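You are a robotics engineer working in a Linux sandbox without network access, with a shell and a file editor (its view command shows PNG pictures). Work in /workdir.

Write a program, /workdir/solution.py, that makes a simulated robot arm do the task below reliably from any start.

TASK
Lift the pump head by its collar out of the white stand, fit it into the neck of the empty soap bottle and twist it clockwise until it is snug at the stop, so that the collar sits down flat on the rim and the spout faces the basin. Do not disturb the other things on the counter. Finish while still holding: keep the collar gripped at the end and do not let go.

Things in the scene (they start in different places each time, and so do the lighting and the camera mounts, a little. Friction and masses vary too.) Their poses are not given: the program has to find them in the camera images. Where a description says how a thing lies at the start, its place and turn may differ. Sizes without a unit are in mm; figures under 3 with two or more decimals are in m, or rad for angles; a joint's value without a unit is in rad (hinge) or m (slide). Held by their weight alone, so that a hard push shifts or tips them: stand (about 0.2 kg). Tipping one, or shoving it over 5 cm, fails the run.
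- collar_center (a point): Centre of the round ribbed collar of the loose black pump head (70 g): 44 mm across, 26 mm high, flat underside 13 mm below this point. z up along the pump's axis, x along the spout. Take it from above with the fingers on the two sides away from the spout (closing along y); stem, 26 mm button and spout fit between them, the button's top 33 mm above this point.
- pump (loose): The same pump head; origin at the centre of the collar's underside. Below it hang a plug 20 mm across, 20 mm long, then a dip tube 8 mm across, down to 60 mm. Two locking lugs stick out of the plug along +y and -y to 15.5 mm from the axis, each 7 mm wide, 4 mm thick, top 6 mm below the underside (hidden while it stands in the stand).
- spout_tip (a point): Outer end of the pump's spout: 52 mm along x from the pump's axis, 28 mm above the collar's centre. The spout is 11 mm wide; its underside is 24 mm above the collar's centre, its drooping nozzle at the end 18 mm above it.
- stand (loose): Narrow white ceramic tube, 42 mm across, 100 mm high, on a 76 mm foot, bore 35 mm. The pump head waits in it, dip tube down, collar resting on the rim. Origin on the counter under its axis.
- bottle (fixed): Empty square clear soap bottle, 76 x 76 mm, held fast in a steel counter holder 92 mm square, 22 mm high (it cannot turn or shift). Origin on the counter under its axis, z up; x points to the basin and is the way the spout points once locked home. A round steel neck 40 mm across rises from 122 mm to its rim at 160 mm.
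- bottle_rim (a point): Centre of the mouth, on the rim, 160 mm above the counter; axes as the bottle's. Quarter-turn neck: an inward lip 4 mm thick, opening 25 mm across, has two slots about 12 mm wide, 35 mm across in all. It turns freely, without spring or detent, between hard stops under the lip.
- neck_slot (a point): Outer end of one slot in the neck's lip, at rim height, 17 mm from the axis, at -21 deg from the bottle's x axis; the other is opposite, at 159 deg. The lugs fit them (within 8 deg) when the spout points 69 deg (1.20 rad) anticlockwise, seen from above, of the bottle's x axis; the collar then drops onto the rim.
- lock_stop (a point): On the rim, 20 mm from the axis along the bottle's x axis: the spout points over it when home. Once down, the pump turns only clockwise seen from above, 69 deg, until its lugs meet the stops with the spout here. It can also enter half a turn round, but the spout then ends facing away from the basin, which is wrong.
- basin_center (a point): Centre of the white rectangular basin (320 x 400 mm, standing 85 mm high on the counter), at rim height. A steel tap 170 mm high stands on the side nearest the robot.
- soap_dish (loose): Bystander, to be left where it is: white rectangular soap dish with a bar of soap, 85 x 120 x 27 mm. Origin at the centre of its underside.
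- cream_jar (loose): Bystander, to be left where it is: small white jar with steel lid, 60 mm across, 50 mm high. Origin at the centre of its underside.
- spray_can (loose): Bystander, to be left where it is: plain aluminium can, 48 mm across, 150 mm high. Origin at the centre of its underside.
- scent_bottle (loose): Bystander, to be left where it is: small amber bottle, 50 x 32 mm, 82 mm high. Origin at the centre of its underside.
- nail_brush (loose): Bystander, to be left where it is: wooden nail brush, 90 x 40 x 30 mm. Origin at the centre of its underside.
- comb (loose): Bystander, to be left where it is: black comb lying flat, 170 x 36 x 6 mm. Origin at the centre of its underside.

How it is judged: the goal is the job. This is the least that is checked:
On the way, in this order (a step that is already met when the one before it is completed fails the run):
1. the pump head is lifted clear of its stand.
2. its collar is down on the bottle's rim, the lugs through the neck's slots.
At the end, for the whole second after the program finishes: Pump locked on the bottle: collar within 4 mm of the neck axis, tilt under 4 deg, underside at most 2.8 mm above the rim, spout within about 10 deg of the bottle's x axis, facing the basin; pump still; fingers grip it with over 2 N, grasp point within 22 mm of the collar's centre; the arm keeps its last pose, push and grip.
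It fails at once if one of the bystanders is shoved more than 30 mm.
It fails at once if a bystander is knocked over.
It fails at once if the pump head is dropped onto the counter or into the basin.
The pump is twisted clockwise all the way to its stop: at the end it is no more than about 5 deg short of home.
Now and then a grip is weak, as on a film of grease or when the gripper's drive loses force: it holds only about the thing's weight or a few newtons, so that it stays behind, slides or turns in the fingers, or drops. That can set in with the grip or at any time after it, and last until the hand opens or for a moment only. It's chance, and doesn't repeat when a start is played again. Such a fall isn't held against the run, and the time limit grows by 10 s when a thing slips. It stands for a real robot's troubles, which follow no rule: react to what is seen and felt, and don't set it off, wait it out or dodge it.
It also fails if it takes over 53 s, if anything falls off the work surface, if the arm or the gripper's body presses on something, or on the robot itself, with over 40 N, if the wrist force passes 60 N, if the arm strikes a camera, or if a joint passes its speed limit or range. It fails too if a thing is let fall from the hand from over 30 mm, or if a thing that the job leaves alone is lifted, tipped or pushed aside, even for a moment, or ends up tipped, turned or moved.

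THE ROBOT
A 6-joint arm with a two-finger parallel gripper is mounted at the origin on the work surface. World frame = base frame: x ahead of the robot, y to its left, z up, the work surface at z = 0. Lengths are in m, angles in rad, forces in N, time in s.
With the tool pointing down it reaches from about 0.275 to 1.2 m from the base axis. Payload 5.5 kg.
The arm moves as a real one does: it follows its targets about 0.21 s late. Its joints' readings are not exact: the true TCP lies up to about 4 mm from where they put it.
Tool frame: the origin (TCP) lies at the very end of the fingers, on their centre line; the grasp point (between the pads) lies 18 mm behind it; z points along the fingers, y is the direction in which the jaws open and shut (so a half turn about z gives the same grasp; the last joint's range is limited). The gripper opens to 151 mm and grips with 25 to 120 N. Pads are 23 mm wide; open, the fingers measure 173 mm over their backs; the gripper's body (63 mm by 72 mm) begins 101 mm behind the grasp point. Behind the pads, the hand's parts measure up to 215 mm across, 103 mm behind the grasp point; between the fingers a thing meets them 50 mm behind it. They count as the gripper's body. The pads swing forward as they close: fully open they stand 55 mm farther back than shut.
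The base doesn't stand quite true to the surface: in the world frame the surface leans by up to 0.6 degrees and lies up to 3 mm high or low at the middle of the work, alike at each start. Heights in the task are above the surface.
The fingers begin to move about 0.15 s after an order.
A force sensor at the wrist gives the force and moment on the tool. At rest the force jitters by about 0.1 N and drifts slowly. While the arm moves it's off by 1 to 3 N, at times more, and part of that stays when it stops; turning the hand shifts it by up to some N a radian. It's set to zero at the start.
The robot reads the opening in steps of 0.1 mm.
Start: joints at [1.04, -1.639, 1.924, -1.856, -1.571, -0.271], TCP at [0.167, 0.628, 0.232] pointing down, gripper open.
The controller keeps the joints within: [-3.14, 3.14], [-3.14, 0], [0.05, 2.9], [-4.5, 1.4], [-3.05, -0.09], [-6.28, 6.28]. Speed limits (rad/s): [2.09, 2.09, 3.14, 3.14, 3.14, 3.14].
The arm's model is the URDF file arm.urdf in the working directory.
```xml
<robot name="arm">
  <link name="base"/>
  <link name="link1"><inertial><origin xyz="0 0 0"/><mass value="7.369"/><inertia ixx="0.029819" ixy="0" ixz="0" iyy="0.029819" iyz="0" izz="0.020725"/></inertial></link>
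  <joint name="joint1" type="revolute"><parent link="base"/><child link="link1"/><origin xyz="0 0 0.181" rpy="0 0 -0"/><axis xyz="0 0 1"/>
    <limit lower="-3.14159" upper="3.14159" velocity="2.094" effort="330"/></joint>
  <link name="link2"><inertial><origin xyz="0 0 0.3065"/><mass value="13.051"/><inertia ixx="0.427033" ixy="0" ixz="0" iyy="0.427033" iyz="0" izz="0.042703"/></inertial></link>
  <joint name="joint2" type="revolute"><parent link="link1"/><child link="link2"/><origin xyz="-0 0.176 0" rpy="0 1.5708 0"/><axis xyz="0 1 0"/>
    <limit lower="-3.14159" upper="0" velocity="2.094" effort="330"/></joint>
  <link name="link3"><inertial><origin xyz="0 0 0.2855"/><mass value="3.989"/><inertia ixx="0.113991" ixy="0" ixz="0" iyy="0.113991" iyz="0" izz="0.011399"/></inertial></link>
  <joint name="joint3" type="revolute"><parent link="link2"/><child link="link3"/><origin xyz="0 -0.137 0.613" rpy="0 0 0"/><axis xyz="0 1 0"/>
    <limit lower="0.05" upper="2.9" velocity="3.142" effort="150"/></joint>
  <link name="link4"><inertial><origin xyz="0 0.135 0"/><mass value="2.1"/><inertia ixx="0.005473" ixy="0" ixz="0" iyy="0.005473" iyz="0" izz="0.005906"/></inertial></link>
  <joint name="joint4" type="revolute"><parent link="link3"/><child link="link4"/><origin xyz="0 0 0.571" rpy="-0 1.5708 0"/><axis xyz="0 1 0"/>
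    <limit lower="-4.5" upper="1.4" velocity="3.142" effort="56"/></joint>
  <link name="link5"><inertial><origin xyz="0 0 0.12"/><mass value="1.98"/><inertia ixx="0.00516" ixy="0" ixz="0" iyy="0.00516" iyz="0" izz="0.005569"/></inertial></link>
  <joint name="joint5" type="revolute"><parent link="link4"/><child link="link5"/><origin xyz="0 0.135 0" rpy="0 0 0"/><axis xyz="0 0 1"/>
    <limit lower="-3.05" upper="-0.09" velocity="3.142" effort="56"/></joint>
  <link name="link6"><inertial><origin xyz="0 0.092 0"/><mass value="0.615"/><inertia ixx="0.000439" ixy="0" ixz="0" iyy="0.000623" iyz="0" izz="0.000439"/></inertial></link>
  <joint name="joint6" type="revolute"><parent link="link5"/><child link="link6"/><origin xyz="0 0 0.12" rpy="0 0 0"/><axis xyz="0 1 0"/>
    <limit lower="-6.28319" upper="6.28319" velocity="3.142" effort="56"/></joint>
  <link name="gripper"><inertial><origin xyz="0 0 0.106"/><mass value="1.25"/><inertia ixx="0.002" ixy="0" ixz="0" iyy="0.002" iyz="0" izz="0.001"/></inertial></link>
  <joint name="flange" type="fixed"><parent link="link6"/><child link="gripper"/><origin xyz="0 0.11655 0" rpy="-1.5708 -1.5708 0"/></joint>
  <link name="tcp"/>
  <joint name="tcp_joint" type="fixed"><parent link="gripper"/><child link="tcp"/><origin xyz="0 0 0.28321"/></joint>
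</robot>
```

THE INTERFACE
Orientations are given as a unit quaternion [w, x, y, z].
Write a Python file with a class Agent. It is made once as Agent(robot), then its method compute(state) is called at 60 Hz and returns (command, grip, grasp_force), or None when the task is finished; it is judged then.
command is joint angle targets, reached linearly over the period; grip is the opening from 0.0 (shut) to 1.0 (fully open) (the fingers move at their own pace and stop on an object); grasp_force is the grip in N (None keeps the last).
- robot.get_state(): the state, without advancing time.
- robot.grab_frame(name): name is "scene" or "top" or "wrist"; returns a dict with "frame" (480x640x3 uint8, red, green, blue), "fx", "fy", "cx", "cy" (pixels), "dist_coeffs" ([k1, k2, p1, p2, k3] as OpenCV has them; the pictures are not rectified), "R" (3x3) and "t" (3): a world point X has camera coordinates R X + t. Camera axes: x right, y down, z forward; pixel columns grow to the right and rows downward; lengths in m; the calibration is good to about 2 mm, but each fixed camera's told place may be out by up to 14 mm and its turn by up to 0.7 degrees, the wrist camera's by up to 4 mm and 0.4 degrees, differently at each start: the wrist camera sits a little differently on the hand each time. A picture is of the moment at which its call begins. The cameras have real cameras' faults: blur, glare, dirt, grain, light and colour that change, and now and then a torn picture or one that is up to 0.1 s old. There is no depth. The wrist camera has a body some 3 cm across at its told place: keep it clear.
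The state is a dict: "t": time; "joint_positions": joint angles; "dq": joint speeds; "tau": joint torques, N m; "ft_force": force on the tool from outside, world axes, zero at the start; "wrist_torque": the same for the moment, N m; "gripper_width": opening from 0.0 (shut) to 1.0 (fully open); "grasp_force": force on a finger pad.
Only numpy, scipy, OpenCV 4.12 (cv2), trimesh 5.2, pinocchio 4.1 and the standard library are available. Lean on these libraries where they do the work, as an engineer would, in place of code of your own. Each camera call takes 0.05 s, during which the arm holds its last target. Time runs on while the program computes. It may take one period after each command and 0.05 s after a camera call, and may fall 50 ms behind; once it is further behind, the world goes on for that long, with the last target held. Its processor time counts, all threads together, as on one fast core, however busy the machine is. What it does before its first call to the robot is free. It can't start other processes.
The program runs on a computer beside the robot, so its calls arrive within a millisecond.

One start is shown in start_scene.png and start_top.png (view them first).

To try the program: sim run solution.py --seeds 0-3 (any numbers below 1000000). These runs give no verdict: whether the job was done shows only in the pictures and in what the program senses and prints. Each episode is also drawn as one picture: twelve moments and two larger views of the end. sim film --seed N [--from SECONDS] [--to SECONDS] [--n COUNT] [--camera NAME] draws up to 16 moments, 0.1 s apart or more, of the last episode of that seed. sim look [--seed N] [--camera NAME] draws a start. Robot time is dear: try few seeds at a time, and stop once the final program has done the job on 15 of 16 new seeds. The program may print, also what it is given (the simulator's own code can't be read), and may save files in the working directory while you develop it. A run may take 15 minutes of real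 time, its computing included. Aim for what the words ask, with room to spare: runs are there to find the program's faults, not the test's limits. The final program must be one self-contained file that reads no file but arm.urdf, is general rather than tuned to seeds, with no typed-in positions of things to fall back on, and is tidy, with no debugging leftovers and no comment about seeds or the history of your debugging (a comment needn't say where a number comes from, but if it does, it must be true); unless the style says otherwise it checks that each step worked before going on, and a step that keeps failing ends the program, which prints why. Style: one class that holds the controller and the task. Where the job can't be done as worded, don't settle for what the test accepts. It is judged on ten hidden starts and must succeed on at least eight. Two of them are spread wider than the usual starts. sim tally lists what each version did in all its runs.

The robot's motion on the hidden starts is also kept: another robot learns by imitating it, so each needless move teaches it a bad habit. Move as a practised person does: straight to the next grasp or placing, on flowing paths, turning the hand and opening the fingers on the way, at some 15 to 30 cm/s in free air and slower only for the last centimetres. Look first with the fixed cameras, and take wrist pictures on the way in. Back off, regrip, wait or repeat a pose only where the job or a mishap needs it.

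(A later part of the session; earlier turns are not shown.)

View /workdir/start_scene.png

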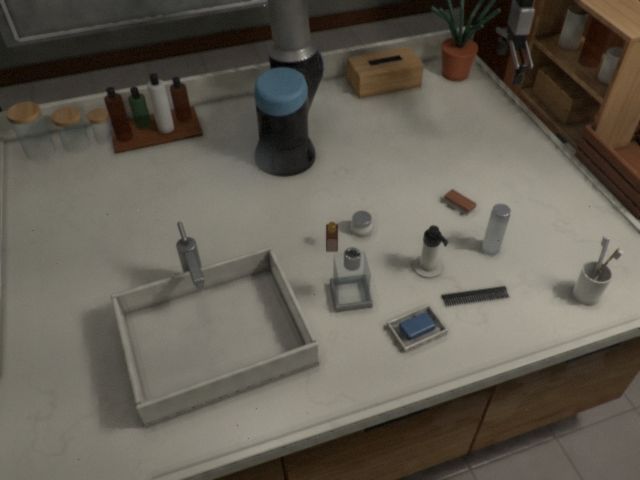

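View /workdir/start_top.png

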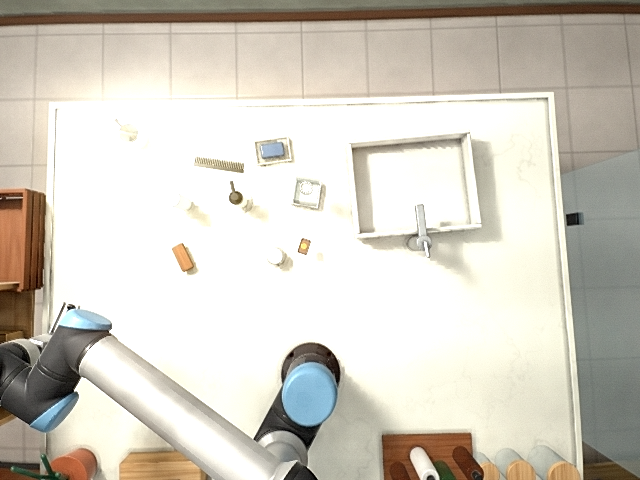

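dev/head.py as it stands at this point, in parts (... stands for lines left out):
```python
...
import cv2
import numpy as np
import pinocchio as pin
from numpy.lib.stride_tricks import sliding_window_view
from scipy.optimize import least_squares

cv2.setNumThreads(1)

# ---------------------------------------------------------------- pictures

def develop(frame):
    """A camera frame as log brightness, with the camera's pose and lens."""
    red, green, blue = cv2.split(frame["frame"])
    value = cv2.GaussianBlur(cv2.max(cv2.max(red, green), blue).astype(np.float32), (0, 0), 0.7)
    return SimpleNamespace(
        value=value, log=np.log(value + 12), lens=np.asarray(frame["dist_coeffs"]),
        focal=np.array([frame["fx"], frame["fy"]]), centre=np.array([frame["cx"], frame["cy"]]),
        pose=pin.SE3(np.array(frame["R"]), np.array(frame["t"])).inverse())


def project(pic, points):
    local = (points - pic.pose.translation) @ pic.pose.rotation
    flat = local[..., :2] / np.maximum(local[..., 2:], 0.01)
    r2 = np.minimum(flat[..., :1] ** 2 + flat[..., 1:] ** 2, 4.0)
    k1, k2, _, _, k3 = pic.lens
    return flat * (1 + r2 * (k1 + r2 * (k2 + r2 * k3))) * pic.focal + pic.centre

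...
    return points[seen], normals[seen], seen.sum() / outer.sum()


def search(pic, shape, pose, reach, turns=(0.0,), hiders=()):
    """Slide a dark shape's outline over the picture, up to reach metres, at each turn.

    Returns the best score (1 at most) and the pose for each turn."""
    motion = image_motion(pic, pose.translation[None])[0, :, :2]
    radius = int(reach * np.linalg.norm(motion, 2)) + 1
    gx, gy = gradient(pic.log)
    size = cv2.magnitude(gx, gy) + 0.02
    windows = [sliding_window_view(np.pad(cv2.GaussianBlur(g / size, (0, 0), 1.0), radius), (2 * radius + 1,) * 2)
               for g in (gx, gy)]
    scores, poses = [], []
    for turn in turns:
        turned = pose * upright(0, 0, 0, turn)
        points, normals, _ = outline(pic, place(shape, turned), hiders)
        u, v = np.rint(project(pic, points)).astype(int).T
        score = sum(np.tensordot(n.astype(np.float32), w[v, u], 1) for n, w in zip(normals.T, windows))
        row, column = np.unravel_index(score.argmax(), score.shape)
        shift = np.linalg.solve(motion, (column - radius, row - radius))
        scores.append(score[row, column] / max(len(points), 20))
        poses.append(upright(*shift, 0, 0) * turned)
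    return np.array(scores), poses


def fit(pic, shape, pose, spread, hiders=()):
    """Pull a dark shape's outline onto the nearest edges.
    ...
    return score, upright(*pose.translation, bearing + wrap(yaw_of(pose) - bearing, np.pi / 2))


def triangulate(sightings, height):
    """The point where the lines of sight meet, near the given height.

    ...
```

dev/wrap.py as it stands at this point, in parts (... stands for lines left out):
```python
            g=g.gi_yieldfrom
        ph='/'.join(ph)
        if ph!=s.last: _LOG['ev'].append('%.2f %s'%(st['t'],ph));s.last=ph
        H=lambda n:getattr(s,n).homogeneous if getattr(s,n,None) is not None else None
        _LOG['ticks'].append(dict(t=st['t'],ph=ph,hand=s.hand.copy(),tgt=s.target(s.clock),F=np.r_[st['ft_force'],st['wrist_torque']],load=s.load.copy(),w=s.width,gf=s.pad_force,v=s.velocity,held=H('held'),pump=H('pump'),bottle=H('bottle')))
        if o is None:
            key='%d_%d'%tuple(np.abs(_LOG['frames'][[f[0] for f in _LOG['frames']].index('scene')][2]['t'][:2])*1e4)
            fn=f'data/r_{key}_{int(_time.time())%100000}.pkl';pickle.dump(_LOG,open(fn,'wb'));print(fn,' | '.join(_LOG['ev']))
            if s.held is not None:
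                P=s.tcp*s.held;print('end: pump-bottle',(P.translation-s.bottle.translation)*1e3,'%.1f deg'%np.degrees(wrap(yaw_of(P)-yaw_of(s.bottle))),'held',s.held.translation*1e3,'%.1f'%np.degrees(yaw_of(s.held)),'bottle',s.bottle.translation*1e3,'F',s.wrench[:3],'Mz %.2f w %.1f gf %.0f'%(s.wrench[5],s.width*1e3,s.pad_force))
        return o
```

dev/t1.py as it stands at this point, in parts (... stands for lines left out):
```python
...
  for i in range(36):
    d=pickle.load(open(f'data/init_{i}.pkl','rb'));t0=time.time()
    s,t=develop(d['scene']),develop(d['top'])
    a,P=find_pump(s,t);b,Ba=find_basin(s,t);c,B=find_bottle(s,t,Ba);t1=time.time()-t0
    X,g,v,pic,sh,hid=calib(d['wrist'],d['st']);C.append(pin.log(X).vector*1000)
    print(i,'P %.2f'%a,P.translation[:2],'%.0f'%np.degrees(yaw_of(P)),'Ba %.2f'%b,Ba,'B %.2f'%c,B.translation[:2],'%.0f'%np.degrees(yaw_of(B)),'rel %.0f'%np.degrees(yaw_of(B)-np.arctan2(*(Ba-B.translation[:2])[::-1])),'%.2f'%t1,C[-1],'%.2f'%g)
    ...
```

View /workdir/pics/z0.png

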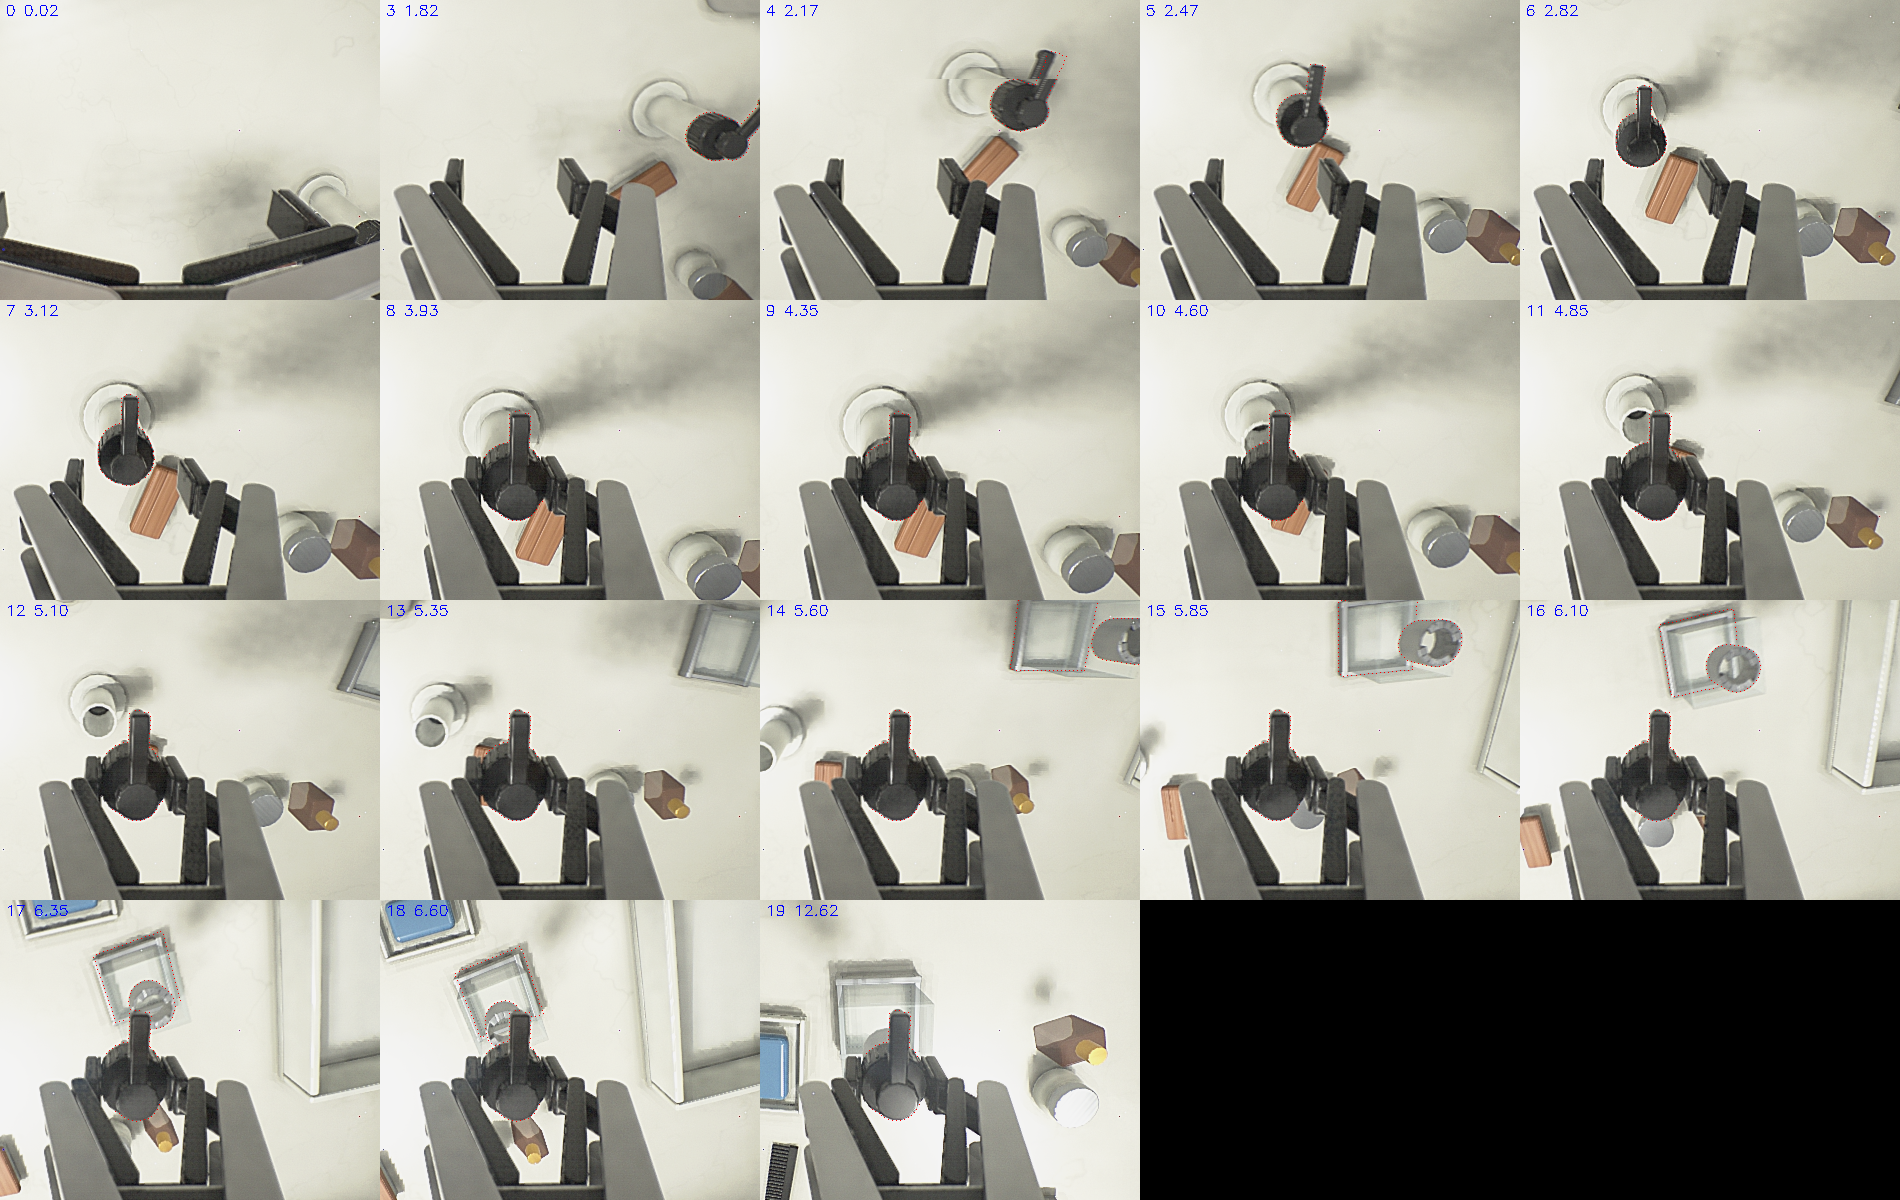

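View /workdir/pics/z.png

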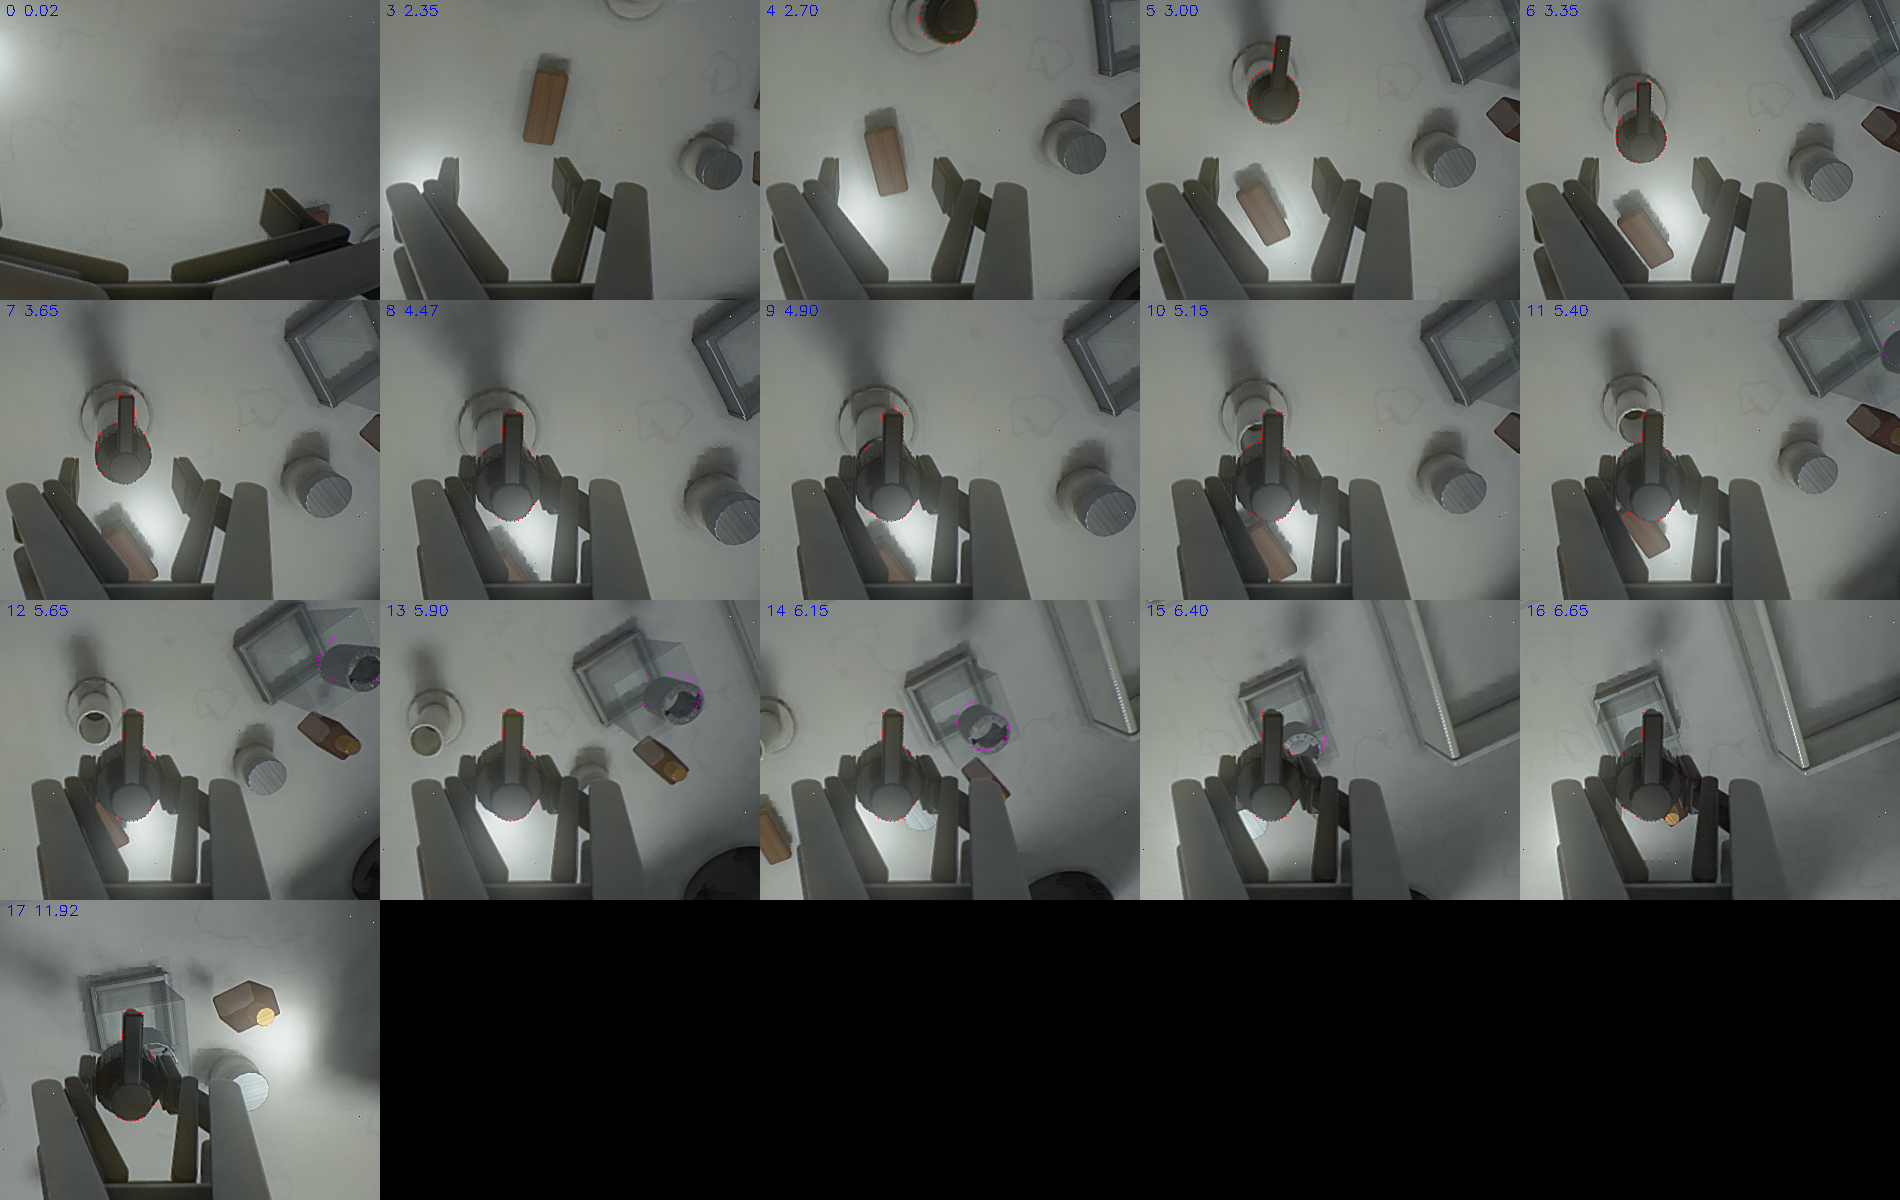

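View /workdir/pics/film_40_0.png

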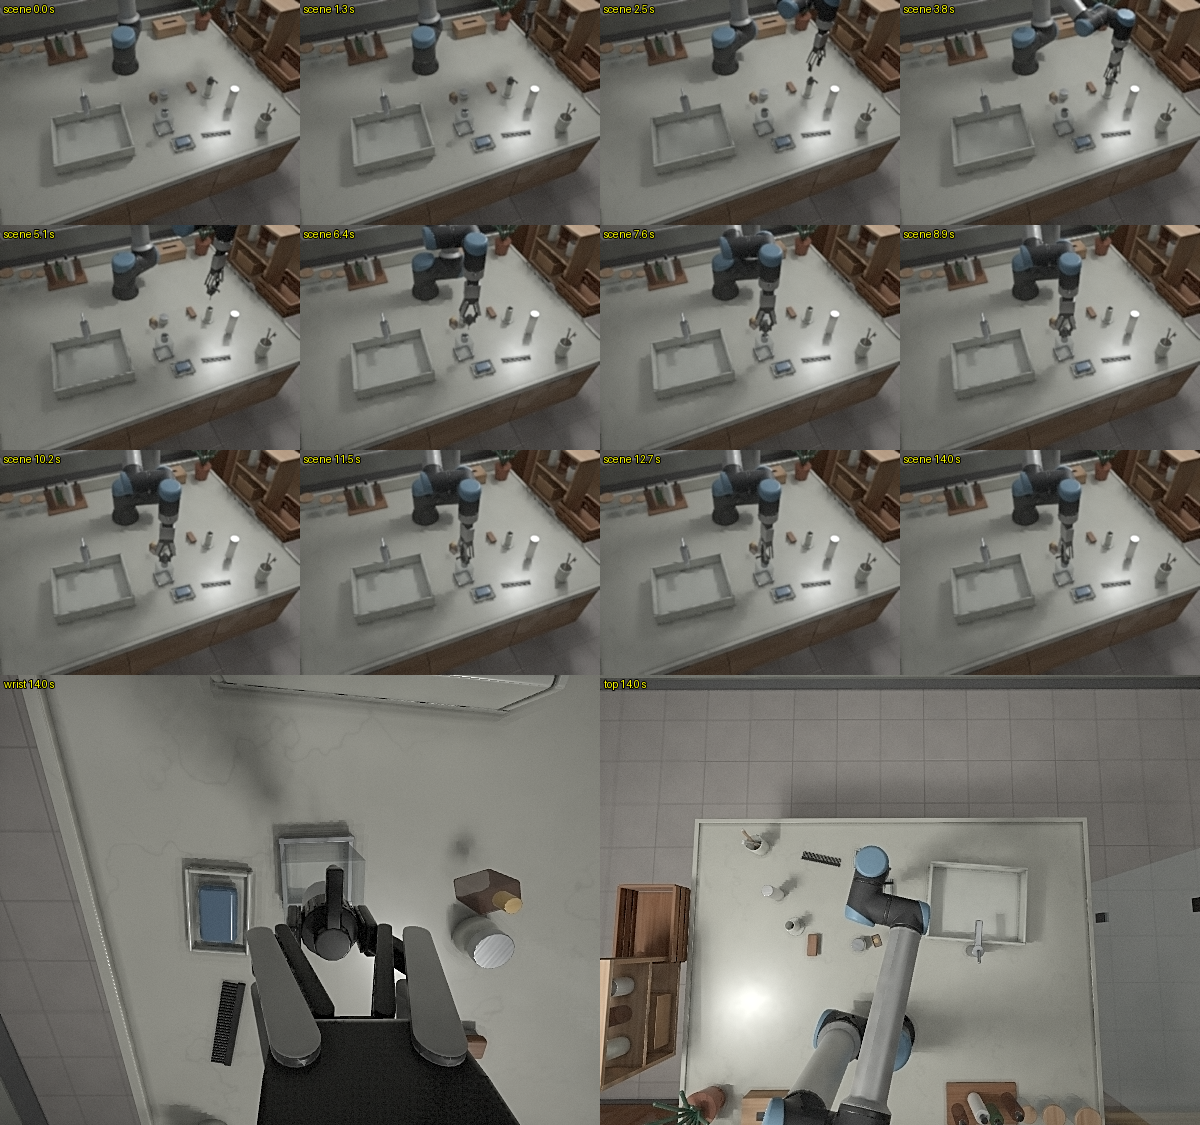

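```bash
cd /workdir; python3 - <<'E'
s=open('dev/head.py').read()
a=s.index('def search(');b=s.index('def fit(')
s=s[:a]+'''def search(pic, shape, pose, reach, turns=(0.0,), hiders=()):
    """Slide a dark shape about on the level, up to reach metres, at each of the turns.

    Returns for each turn the best agreement of its outline with the picture (1 at most), and the pose."""
    step = 1.6 / np.linalg.norm(image_motion(pic, pose.translation[None])[0, :, :2], 2)
    axis = np.arange(-np.ceil(reach / step), np.ceil(reach / step) + 1) * step
    shifts = np.array(np.meshgrid(axis, axis), np.float32).reshape(2, -1)
    scores, poses = [], []
    for turn in turns:
        turned = pose * upright(0, 0, 0, turn)
        points, normals, _ = outline(pic, place(shape, turned), hiders, spacing=3.0)
        score = np.zeros(len(axis) ** 2)
        if len(points):
            pixels = image_motion(pic, points)[..., :2].astype(np.float32) @ shifts
            pixels += project(pic, points)[..., None].astype(np.float32)
            brighter = cv2.remap(pic.slope, pixels[:, 0], pixels[:, 1], cv2.INTER_NEAREST)
            score = (brighter @ normals[..., None].astype(np.float32)).sum(0)[:, 0] / max(len(points), 15)
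        scores.append(score.max())
        poses.append(upright(*shifts[:, score.argmax()], 0, 0) * turned)
    return np.array(scores), poses


'''+s[b:]
a=s.index('def develop(');b=s.index('def project(')
s=s[:a]+'''def develop(frame):
    """A camera frame as brightness and edge directions, with the camera's pose and lens."""
    red, green, blue = cv2.split(frame["frame"])
    value = cv2.GaussianBlur(cv2.max(cv2.max(red, green), blue).astype(np.float32), (0, 0), 0.7)
    log = np.log(value + 12)
    gx, gy = gradient(log)
    size = cv2.magnitude(gx, gy) + 0.02
    return SimpleNamespace(
        value=value, log=log, slope=cv2.GaussianBlur(cv2.merge([gx / size, gy / size]), (5, 5), 1.0),
        lens=np.asarray(frame["dist_coeffs"]),
        focal=np.array([frame["fx"], frame["fy"]]), centre=np.array([frame["cx"], frame["cy"]]),
        pose=pin.SE3(np.array(frame["R"]), np.array(frame["t"])).inverse())


'''+s[b:]
s=s.replace("from numpy.lib.stride_tricks import sliding_window_view\n","")
a=s.index('def triangulate(')
s=s[:a]+'''# ---------------------------------------------------------------- tracking

def track(pose):
    """What is known of a thing at rest: its pose, and the sightings that back it."""
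    return SimpleNamespace(pose=pose, height=pose.translation[2], sightings=[], yaws=[], agreeing=0)


def triangulate(thing):
    """Move a tracked thing to where the lines of sight meet, near its expected height.

    A sighting is (camera position, point seen, standard error). Stale or torn pictures are outvoted."""
    eyes, points, errors = (np.array(column) for column in zip(*thing.sightings))
    slopes = (points - eyes)[:, :2] / (points - eyes)[:, 2:]

    def misses(point):
        return (points[:, :2] + slopes * (point[2] - points[:, 2:]) - point[:2]) / errors[:, None]

    def misfit(point):
        return np.r_[misses(point).ravel(), (point[2] - thing.height) / 0.003]

    starts = np.c_[points[:, :2] + slopes * (thing.height - points[:, 2:]), np.full(len(points), thing.height)]
    start = min(starts[::-1], key=lambda point: np.log1p(misfit(point) ** 2).sum())
    point = least_squares(misfit, start, loss="cauchy", f_scale=1.5, x_scale=0.001, max_nfev=10).x
    yaw = yaw_of(thing.pose)
    if thing.yaws:
        yaw += np.median(wrap(np.array(thing.yaws) - yaw))
    thing.pose = upright(*point, yaw)
    thing.agreeing = np.sum(np.linalg.norm(misses(point), axis=1) < 3)

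'''
open('dev/head.py','w').write(s)

s=open('dev/agent.py').read()
s=s.replace('''        self.pump_sightings, self.pump_yaws = [], []
        self.neck_sightings, self.bottle_yaws = [], []
''','''        self.slipped = False
''').replace("CREEP = 0.016 ","CREEP = 0.018 ").replace('''SNUG = 0.25               # N m
''','''SNUG = 0.25               # N m
SENSOR_HEIGHT = 0.29      # above the collar
HOVER = TUBE + 0.022      # height of the collar over the rim on arrival
SEATED = 0.005            # below this the lugs are through the slots
TRIES = 4
''')
s=s[:s.index('    def survey(self)')]+'''    def survey(self):
        for _ in range(TRIES):
            scene, top = (develop(self.robot.grab_frame(name)) for name in ("scene", "top"))
            pump_score, pump = find_pump(scene, top)
            basin_score, basin = find_basin(scene, top)
            bottle_score, bottle = find_bottle(scene, top, basin)
            if pump_score > 3.6 and basin_score > 0.7 and bottle_score > 1.2:
                self.pump, self.bottle = track(pump), track(bottle)
                self.bottle.yaws.append(yaw_of(bottle))
                return
            yield
        raise GiveUp("the fixed cameras do not show the pump, the bottle and the basin")

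    def sight_pump(self, pic):
        """Refine the pose of the pump where it rests."""
        reach, turns = (0.008, (0.0,)) if self.pump.agreeing >= 2 else (0.045, np.arange(-2, 3) * 0.15)
        scores, poses = search(pic, PUMP, self.pump.pose, reach, turns, pic.hiders)
        seen, support, visible = fit(pic, PUMP, poses[scores.argmax()], (0.003, 0.003, 0.0005, 0, 0, 0.1), pic.hiders)
        if support > 0.65 and visible > 0.5:
            self.pump.sightings.append(self.sighting(pic, seen.translation, visible))
            self.pump.yaws = self.pump.yaws[-2:] + [yaw_of(seen)]
            triangulate(self.pump)

    def sight_bottle(self, pic):
        """Refine the bottle's place from its neck and its turn from the square holder."""
        hiders = pic.hiders + (place(PUMP, pic.tcp * self.held) if self.held else [])
        guess, known = self.bottle.pose, self.bottle.agreeing >= 2
        if outline(pic, place(NECK, guess), hiders)[2] < (0.25 if known else 0.6):
            return
        if not known:
            _, (guess,) = search(pic, NECK + HOLDER, guess, 0.050, hiders=hiders)
        _, (guess,) = search(pic, NECK, guess, 0.003 if known else 0.012, hiders=hiders)
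        neck, support, visible = fit(pic, NECK, guess, (0.003, 0.003, 0.0005, 0, 0, 0), hiders)
        if support < 0.6 or visible < 0.25:
            return
        self.bottle.sightings.append(self.sighting(pic, neck.translation, visible))
        holder, support, visible = fit(pic, HOLDER, neck, (0.002, 0.002, 0, 0, 0, 0.05), hiders + place(NECK, neck))
        if support > 0.6 and visible > 0.4:
            self.bottle.yaws.append(yaw_of(holder))
        triangulate(self.bottle)

    def sight_held(self, pic):
        """Follow the pump if it slides or turns in the fingers. False if it is not seen there."""
        spread = (0.0003, 0.0003, 0.005, 0, 0, 0.1)
        expected = pic.tcp * self.held
        seen, support, _ = fit(pic, PUMP, expected, spread, pic.hiders)
        if support < 0.75:
            guesses = [expected * upright(0, 0, rise, 0) for rise in np.arange(-0.030, 0.016, 0.005)]
            found = [search(pic, PUMP, guess, 0, np.arange(-2, 3) * 0.12, pic.hiders) for guess in guesses]
            scores, poses = max(found, key=lambda entry: entry[0].max())
            seen, support, _ = max((seen, support, _), fit(pic, PUMP, poses[scores.argmax()], spread, pic.hiders),
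                                   key=lambda entry: entry[1])
        if support < 0.6:
            return False
        change = expected.actInv(seen)
        if abs(change.translation[2]) > 0.0025 or abs(yaw_of(change)) > 0.04:
            self.held, self.slipped = pic.tcp.actInv(seen), True
        return True

    # ------------------------------------------------------------ the task

    def run(self):
        yield from self.calibrate_wrist_camera()
        yield from self.survey()
        yield from self.reach()
        yield from self.grip()
        for _ in range(TRIES):
            if (yield from self.carry()):
                break
            yield from self.put_back()
        else:
            raise GiveUp("the pump keeps slipping as it is lifted")
        yield from self.seat()
        for _ in range(TRIES):
            if (yield from self.twist()):
                return
            yield from self.regrip(self.tcp * self.held)
        raise GiveUp("the pump does not come to a snug stop facing the basin")

    def goal(self, tcp):
        return dict(xy=tcp.translation[:2], z=tcp.translation[2], yaw=self.hand[3] + wrap(yaw_of(tcp) - self.hand[3]))

    def over_pump(self, height=0.0):
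        return self.goal(self.pump.pose * upright(0, 0, height - GRIP_DEPTH, 0))

    def over_neck(self, height, offset=(0.0, 0.0, 0.0)):
        """The hand's goal that has the lugs over the slots and the collar this far above the rim."""
        x, y, turn = offset
        return self.goal(self.bottle.pose * upright(0, 0, height, ENTRY) * upright(x, y, 0, turn) * self.held.inverse())

    def on_bottle(self):
        """The held pump's pose in the bottle's frame."""
        return self.bottle.pose.actInv(self.tcp * self.held)

    def gripping(self):
        return abs(self.width - COLLAR) < 0.004 and self.pad_force > 0.5 * GRIP_FORCE

    def reach(self):
        """Bring the open fingers down around the collar, homing in by the wrist camera."""
        self.opening = READY_WIDTH
        arrival = self.glide(ramp=0.6, **self.over_pump(0.085))
        for shot in range(3 + 2 * TRIES):
            yield from self.wait_until(arrival - 0.95 + 0.3 * shot)
            pic = yield from self.snap()
            self.sight_pump(pic)
            self.glide(at_least=arrival - self.clock, ramp=0.25, **self.over_pump(0.085))
            if shot >= 2 and self.pump.agreeing >= 2:
                break
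        else:
            raise GiveUp("the wrist camera does not find the pump")
        bottom = self.glide(speed=0.16, **self.over_pump())
        self.zero_load()
        for before in (0.55, 0.25):
            yield from self.wait_until(bottom - before)
            pic = yield from self.snap()
            self.sight_pump(pic)
            self.glide(ramp=0.2, **self.over_pump())
        while self.clock < bottom + 0.05:
            if self.load[2] > 3 * TOUCH:
                self.halt()
                raise GiveUp("the fingers meet something on the way down to the collar")
            yield

    def grip(self):
        """Close on the collar, again if it does not feel firm, and see how it sits in the hand."""
        for _ in range(TRIES):
            self.opening = 0.0
            deadline = self.clock + 0.9
            while self.clock < deadline and not self.gripping():
                yield
            yield from self.wait(0.08)
            if self.gripping():
                pic = yield from self.snap()
                seen, support, _ = fit(pic, PUMP, self.pump.pose, (0.002, 0.002, 0, 0, 0, 0.1), pic.hiders)
                self.held = pic.tcp.actInv(seen if support > 0.6 else self.pump.pose)
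                self.grip_pose, self.slipped = self.hand, False
                self.sight_bottle(pic)
                return
            yield from self.reopen(self.pump.pose)
        raise GiveUp("the fingers do not get a firm grip on the collar")

    def reopen(self, resting):
        """Let go of the pump where it rests and set the open fingers around its collar anew."""
        self.opening, self.held = READY_WIDTH, None
        self.pump = track(upright(*resting.translation, yaw_of(resting)))
        deadline = self.clock + 1.0
        while self.clock < deadline and self.width < READY_WIDTH - 0.004:
            yield
        for _ in range(TRIES):
            pic = yield from self.snap()
            self.sight_pump(pic)
            if self.pump.agreeing:
                yield from self.wait_until(self.glide(speed=0.1, ramp=0.25, **self.over_pump()) + 0.05)
                return
            yield from self.wait(0.15)
        raise GiveUp("the pump is not where it was let go")

    def regrip(self, resting):
        yield from self.reopen(resting)
        yield from self.grip()

    def carry(self):
        """Lift the pump and arc over to the neck. False if it slips before it has left the stand."""
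        goal = self.over_neck(HOVER)
        self.glide(z=goal["z"], speed=0.2)
        arrival = self.glide(xy=goal["xy"], yaw=goal["yaw"], ramp=0.55, delay=0.5)
        next_shot = self.clock + 0.3
        while next_shot < arrival + 0.15:
            over_stand = np.linalg.norm(self.hand[:2] - self.grip_pose[:2]) < 0.010
            if over_stand and (self.slipped or not self.gripping()):
                return False
            if self.width < 0.005:
                self.halt()
                raise GiveUp("the pump has dropped out of the fingers")
            if self.clock < next_shot:
                yield
                continue
            next_shot = self.clock + 0.3
            pic = yield from self.snap()
            self.sight_held(pic)
            self.sight_bottle(pic)
            if not over_stand:
                goal = self.over_neck(HOVER)
                self.glide(z=goal["z"], ramp=0.25)
                self.glide(xy=goal["xy"], yaw=goal["yaw"], at_least=arrival - self.clock, ramp=0.25)
        if self.bottle.agreeing < 2:
            yield from self.look_for_neck()
        return True

    def look_for_neck(self):
        """Draw the pump aside, out of the camera's way, until the neck has been seen well."""
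        for side in (0.04, -0.04):
            yield from self.wait_until(self.glide(**self.over_neck(HOVER, (-0.05, side, 0))))
            for _ in range(TRIES):
                pic = yield from self.snap()
                self.sight_bottle(pic)
                if self.bottle.agreeing >= 2:
                    yield from self.wait_until(self.glide(**self.over_neck(HOVER)) - 0.1)
                    return
                yield from self.wait(0.15)
        raise GiveUp("the wrist camera does not find the bottle's neck")

    def put_back(self):
        """Set a slipping pump down in its stand again and take a new grip."""
        self.halt()
        yield from self.wait_until(self.glide(xy=self.grip_pose[:2], yaw=self.grip_pose[3], ramp=0.2) + 0.1)
        pic = yield from self.snap()
        gap = (self.tcp * self.held).translation[2] - self.pump.pose.translation[2] if self.sight_held(pic) else None
        if gap is None or gap > 0.003:
            yield from self.lower(self.hand[2] - (gap or 0.0) + 0.004, self.grip_pose[2])
        yield from self.regrip(self.pump.pose)

    def give_way(self, press=None):
        """Yield to sideways force, read from the finer moments, and if asked keep pressing down."""
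        force = np.array([-self.load[4], self.load[3]]) / SENSOR_HEIGHT
        self.base[:2] += 0.0004 * PERIOD * np.clip(force - np.clip(force, -0.8, 0.8), -10, 10)
        if press is not None:
            self.base[2] += 0.00012 * PERIOD * (self.load[2] - press)

    def lower(self, brisk_to, floor):
        """Go down briskly to one height, then creep until something is touched or the floor is reached."""
        creep_from = self.clock
        if brisk_to < self.aim()[2] - 0.003:
            creep_from = self.glide(z=brisk_to, speed=0.09, ramp=0.3) - 0.3
        end = self.glide(z=floor, speed=CREEP, ramp=0.3, delay=creep_from - self.clock)
        self.zero_load()
        while self.clock < end + LAG and self.load[2] < TOUCH:
            if np.linalg.norm(self.velocity[:2]) > 0.01 and self.clock < creep_from:
                self.zero_load()
            self.give_way()
            yield
        self.halt()

    def seat(self):
        """Lower the pump until its collar is on the rim. If the plug or the lugs land on the lip, try beside."""
        plug_tries = [(*radius * heading(angle), 0) for radius in (0.003, 0.0055)
                      for angle in np.radians([0, 180, 90, 270, 45, 225, 135, 315])]
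        lug_tries = [(0, 0.0015, 0), (0, -0.0015, 0), (0, 0, 0.14), (0, 0, -0.14), (0, 0, 0.28), (0, 0, -0.28)]
        centre, clear = np.zeros(3), PLUG
        while True:
            yield from self.lower(self.over_neck(clear + 0.004)["z"], self.over_neck(-0.006)["z"])
            pic = yield from self.snap()
            self.sight_held(pic)
            height = self.on_bottle().translation[2]
            if height < SEATED:
                return
            on_lugs = height < (LUGS + PLUG) / 2
            tries = lug_tries if on_lugs else plug_tries
            if not tries:
                raise GiveUp("the pump does not go into the neck")
            offset = centre + tries.pop(0)
            if not on_lugs:
                self.passed = offset
            clear = height
            self.glide(z=self.hand[2] + 0.003, ramp=0.15)
            goal = self.over_neck(height, offset)
            yield from self.wait_until(self.glide(xy=goal["xy"], yaw=goal["yaw"], ramp=0.2, delay=0.15) + 0.1)

    def twist(self):
        """Turn the pump clockwise about its own axis until it is snug. True if it is then seen to be home."""
        self.halt()
        self.slipped = False
        home = self.hand[3] - wrap(yaw_of(self.on_bottle()))
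        rate, next_shot = 0.0, self.clock + 0.5
        while self.hand[3] > home - 0.15 and self.load[5] < SNUG and not self.slipped:
            rate += np.clip(np.clip(4 * (self.base[3] - home - 0.05), 0.22, 1.1) - rate, -0.07, 0.07)
            lever = (self.tcp.rotation @ self.held.translation)[:2]
            self.base += rate * PERIOD * np.array([-lever[1], lever[0], 0, -1])
            self.give_way(press=TOUCH)
            if self.clock > next_shot and rate > 0.5:
                next_shot = self.clock + 0.5
                pic = yield from self.snap()
                self.sight_held(pic)
            else:
                yield
        snug = self.load[5] >= SNUG
        self.base[3] = self.hand[3]
        for _ in range(15):
            self.give_way(press=TOUCH)
            yield
        pic = yield from self.snap()
        seen = self.sight_held(pic)
        pose = self.on_bottle()
        return snug and seen and self.gripping() and abs(yaw_of(pose)) < 0.1 and pose.translation[2] < SEATED
'''
s=s.replace("for _ in range(4):","for _ in range(TRIES):")
s=s.replace('''        centre, clear = np.zeros(3), PLUG
''','''        centre = offset = np.zeros(3)
        clear = PLUG
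''').replace('''            offset = centre + tries.pop(0)
            if not on_lugs:
                self.passed = offset
''','''            if on_lugs:
                offset = centre + tries.pop(0)
            else:
                offset = centre = np.array(tries.pop(0))
''')
open('dev/agent.py','w').write(s)
s=open('dev/wrap.py').read()
s=s.replace("H=lambda n:getattr(s,n).homogeneous if","H=lambda n:getattr(getattr(s,n),'pose',getattr(s,n)).homogeneous if").replace("s.bottle.translation","s.bottle.pose.translation").replace("yaw_of(s.bottle)","yaw_of(s.bottle.pose)").replace("'F',s.wrench[:3]","'n %d/%d'%(s.bottle.agreeing,len(s.bottle.sightings)),'F',s.wrench[:3]")
open('dev/wrap.py','w').write(s)
s=open('dev/t1.py').read()
s=s.replace("b,Ba=find_basin(s,t);c,B=find_bottle(s,t,Ba)","b,Ba=find_basin(s,t);c,B=find_bottle(s,t,Ba);Ba=Ba.translation[:2]")
open('dev/t1.py','w').write(s)
E
OMP_NUM_THREADS=1 python3 dev/t1.py | cut -c1-110; sh dev/build.sh; sim run dev/logged.py --seeds 1-4
```

```text
0 P 5.13 [0.43 0.42] 15 Ba 1.37 [ 0.59 -0.36] B 1.94 [0.58 0.05] -88 rel -0 1.38 [-0.95 -2.35  0.18  0.58  2.3
1 P 4.78 [0.54 0.3 ] -45 Ba 1.44 [ 0.53 -0.32] B 2.18 [0.48 0.04] -87 rel -6 1.31 [ 3.31 -2.12 -0.63 -1.34  0.
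2 P 5.00 [0.47 0.31] -30 Ba 1.44 [ 0.47 -0.54] B 1.82 [ 0.49 -0.15] -106 rel -13 1.34 [ 0.05 -2.88 -2.08 -1.07
3 P 4.35 [0.54 0.22] 15 Ba 1.22 [ 0.5  -0.43] B 1.87 [ 0.45 -0.07] -99 rel -17 1.37 [ 0.56 -0.1   0.65 -0.22  
4 P 5.56 [0.62 0.17] 45 Ba 1.60 [ 0.62 -0.34] B 1.72 [0.66 0.02] -101 rel -5 1.42 [ 0.74  1.14 -3.34 -1.67 -1.
5 P 4.62 [0.47 0.33] 30 Ba 1.33 [ 0.5  -0.32] B 2.04 [0.46 0.05] -107 rel -23 1.34 [-0.37  3.11 -1.54 -0.96 -1
6 P 5.55 [0.65 0.13] 30 Ba 1.53 [ 0.51 -0.5 ] B 1.67 [ 0.56 -0.12] -95 rel 3 1.35 [-0.6  -1.15  2.39 -0.82 -0.
7 P 5.59 [0.49 0.21] 30 Ba 1.47 [ 0.59 -0.38] B 1.82 [ 0.62 -0.02] -91 rel 3 1.26 [ 2.08 -1.37  0.11 -1.47 -1.
8 P 5.43 [0.47 0.29] -15 Ba 1.35 [ 0.53 -0.45] B 1.97 [ 0.47 -0.02] -83 rel -1 1.37 [ 1.59 -0.69  0.17 -0.42  
9 P 5.12 [0.43 0.2 ] 45 Ba 1.31 [ 0.63 -0.38] B 2.02 [0.55 0.02] -77 rel 2 1.35 [-1.17 -0.45  0.63 -1.36 -0.76
10 P 5.05 [0.51 0.36] 30 Ba 1.28 [ 0.75 -0.31] B 2.06 [0.72 0.03] -85 rel 1 1.37 [ 3.09 -2.19 -3.17 -1.37  0.4
11 P 5.30 [0.63 0.24] -60 Ba 0.93 [ 0.56 -0.32] B 1.63 [0.45 0.08] -106 rel -31 1.36 [-0.58 -2.84 -2.52 -1.05 
12 P 5.49 [0.61 0.33] -30 Ba 1.33 [ 0.53 -0.46] B 2.10 [ 0.52 -0.11] -104 rel -15 1.45 [ 0.93 -0.01  1.9  -2.2
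13 P 5.65 [0.47 0.34] -30 Ba 1.35 [ 0.66 -0.3 ] B 1.65 [0.64 0.07] -80 rel 8 1.33 [-0.09 -1.92 -0.7  -1.54 -0.
14 P 4.91 [0.58 0.31] 30 Ba 1.18 [ 0.52 -0.3 ] B 1.74 [0.49 0.1 ] -102 rel -16 1.39 [-1.41 -0.87  1.   -2.52 -
15 P 5.47 [0.49 0.22] -75 Ba 1.42 [ 0.59 -0.28] B 1.65 [0.61 0.07] -98 rel -4 1.41 [ 4.32 -0.38  1.69  0.51  0
16 P 4.94 [0.36 0.41] 45 Ba 1.03 [ 0.5  -0.28] B 1.71 [0.52 0.04] -82 rel 11 1.45 [ 1.22 -2.8   0.99 -1.18 -1.
17 P 5.32 [0.39 0.33] 15 Ba 1.25 [ 0.46 -0.31] B 2.04 [0.45 0.07] -92 rel -3 1.41 [ 2.5  -1.3  -1.08 -1.31 -0.
18 P 5.26 [0.59 0.17] 45 Ba 1.07 [ 0.54 -0.52] B 2.00 [ 0.55 -0.15] -92 rel 0 1.46 [ 0.33 -3.    0.95 -1.53 -2
19 P 5.47 [0.48 0.19] 30 Ba 1.41 [ 0.64 -0.4 ] B 2.15 [ 0.62 -0.04] -88 rel -1 1.48 [ 1.26  1.43  2.48 -1.2  -
20 P 5.44 [0.68 0.21] -75 Ba 1.51 [ 0.53 -0.41] B 1.82 [ 0.53 -0.07] -77 rel 12 1.50 [ 0.64 -0.82  1.11 -1.41 
21 P 5.09 [0.47 0.26] -45 Ba 1.21 [ 0.57 -0.29] B 1.81 [0.61 0.1 ] -102 rel -6 1.27 [ 0.23 -1.85  2.03 -0.81 -
22 P 5.12 [0.63 0.19] 30 Ba 1.18 [ 0.54 -0.54] B 1.64 [ 0.53 -0.14] -104 rel -16 1.29 [ 0.35  0.82  0.59 -1.15
23 P 5.31 [0.59 0.31] -45 Ba 1.36 [ 0.49 -0.4 ] B 1.91 [0.48 0.  ] -76 rel 12 1.40 [-0.01 -1.48 -2.24 -2.09  0
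24 P 5.58 [0.49 0.41] 30 Ba 1.27 [ 0.52 -0.47] B 2.22 [ 0.52 -0.1 ] -103 rel -13 1.39 [ 3.8   3.03 -1.22 -1.74
25 P 5.24 [0.57 0.19] -60 Ba 1.41 [ 0.6  -0.35] B 1.56 [ 0.55 -0.01] -83 rel -1 1.34 [ 3.42 -1.89 -1.12 -2.15 
26 P 5.67 [0.6  0.29] -45 Ba 1.34 [ 0.67 -0.33] B 1.96 [0.61 0.04] -96 rel -15 1.31 [ 1.82 -3.28 -1.03 -0.01 -
27 P 5.41 [0.44 0.24] -45 Ba 1.49 [ 0.66 -0.34] B 1.62 [0.7  0.06] -100 rel -4 1.32 [-1.96  0.57 -2.06 -1.35 -
28 P 5.37 [0.42 0.37] 45 Ba 1.49 [ 0.62 -0.25] B 1.54 [0.6 0.1] -81 rel 5 1.33 [ 2.23  1.84 -1.63 -2.24  0.61 
29 P 5.51 [0.5  0.37] -30 Ba 1.64 [ 0.67 -0.48] B 1.81 [ 0.58 -0.15] -101 rel -27 1.30 [-2.3   1.72  0.4  -0.8
30 P 4.87 [0.49 0.28] 0 Ba 1.26 [ 0.48 -0.51] B 1.90 [ 0.45 -0.17] -96 rel -10 1.38 [ 0.22 -2.48  0.59 -0.79  
31 P 5.61 [0.48 0.32] -15 Ba 1.28 [ 0.59 -0.32] B 1.63 [0.61 0.07] -100 rel -7 1.43 [ 0.67 -1.79 -3.25 -2.3   
32 P 4.54 [0.46 0.2 ] -30 Ba 1.38 [ 0.45 -0.54] B 2.06 [ 0.47 -0.14] -86 rel 7 1.50 [ 1.39 -0.29  0.8  -1.19 -
33 P 5.30 [0.53 0.32] -75 Ba 1.28 [ 0.55 -0.51] B 1.95 [ 0.5  -0.16] -93 rel -12 1.30 [ 0.48  3.47 -0.23 -1.62
34 P 5.05 [0.45 0.21] 30 Ba 1.18 [ 0.54 -0.3 ] B 1.70 [0.52 0.09] -76 rel 10 1.35 [ 2.38 -2.61 -1.13 -2.36 -1.
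35 P 5.51 [0.48 0.35] -75 Ba 1.49 [ 0.48 -0.43] B 2.27 [ 0.42 -0.1 ] -73 rel 7 1.40 [-0.23 -1.9  -3.5  -0.33  
[ 0.83 -0.77 -0.38 -1.24 -0.35 -1.09] [1.58 1.82 1.66 0.74 1.22 3.32]
seed 1: ran (12.73 s, 0.73 s of it while the program computed)
  peaks (forces smoothed over 0.04 s; joint_speed as a share of its limit): {'wrist_N': 16.83, 'joint_speed': 0.34}
  printed:
    data/r_1947_3054_23391.pkl 0.00 calibrate_wrist_camera | 0.02 reach | 3.88 grip | 4.30 carry | 6.42 seat/lower | 8.80 seat | 8.82 twist | 11.38 
    end: pump-bottle [ 0.5  0.8 -0.6] -2.4 deg held [-0.3  0.2 -1.3] -0.3 bottle [461.1  43.3 160.9] n 4/4 F [-0.4  1.3  3.3] Mz 0.24 w 42.3 gf 41
seed 2: ran (13.02 s, 0.68 s of it while the program computed)
  peaks (forces smoothed over 0.04 s; joint_speed as a share of its limit): {'wrist_N': 16.42, 'joint_speed': 0.34}
  printed:
    data/r_1708_3196_23395.pkl 0.00 calibrate_wrist_camera | 0.02 reach | 3.62 grip | 4.04 carry | 6.76 seat/lower | 9.12 seat | 9.14 twist | 11.68 
    end: pump-bottle [ 0.9  0.9 -0.3] -1.9 deg held [-0.4  0.3 -1.3] -0.1 bottle [ 495.3 -166.8  160.6] n 3/3 F [0.  0.5 3. ] Mz 0.22 w 42.2 gf 41
seed 3: ran (12.96 s, 0.74 s of it while the program computed)
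  peaks (forces smoothed over 0.04 s; joint_speed as a share of its limit): {'wrist_N': 15.65, 'joint_speed': 0.34}
  printed:
    data/r_1593_3317_23393.pkl 0.00 calibrate_wrist_camera | 0.02 reach | 4.09 grip | 4.51 carry | 6.62 seat/lower | 9.04 seat | 9.06 twist | 11.61 
    end: pump-bottle [ 0.7  1.3 -1.3] -2.1 deg held [-0.2  0.4 -1.3] -0.2 bottle [438.2 -62.  161.3] n 5/5 F [-0.8 -0.   2.9] Mz 0.22 w 42.2 gf 41
seed 4: ran (14.28 s, 0.63 s of it while the program computed)
  peaks (forces smoothed over 0.04 s; joint_speed as a share of its limit): {'wrist_N': 14.27, 'joint_speed': 0.36}
  printed:
    data/r_1753_2703_23396.pkl 0.00 calibrate_wrist_camera | 0.02 reach | 4.30 grip | 4.72 carry | 6.83 carry/look_for_neck | 8.02 seat/lower | 10.32 seat | 10.33 twist | 12.93 
    end: pump-bottle [0.3 0.3 0.9] -2.8 deg held [ 0.1 -0.  -1.3] -0.3 bottle [667.5  16.1 160.7] n 2/2 F [0.8 1.1 3.3] Mz 0.22 w 42.2 gf 41
seed 1 drawn, picture: /workdir/pics/film_44_1.png
seed 2 drawn, picture: /workdir/pics/film_44_2.png
seed 3 drawn, picture: /workdir/pics/film_44_3.png
seed 4 drawn, picture: /workdir/pics/film_44_4.png
4 run
```

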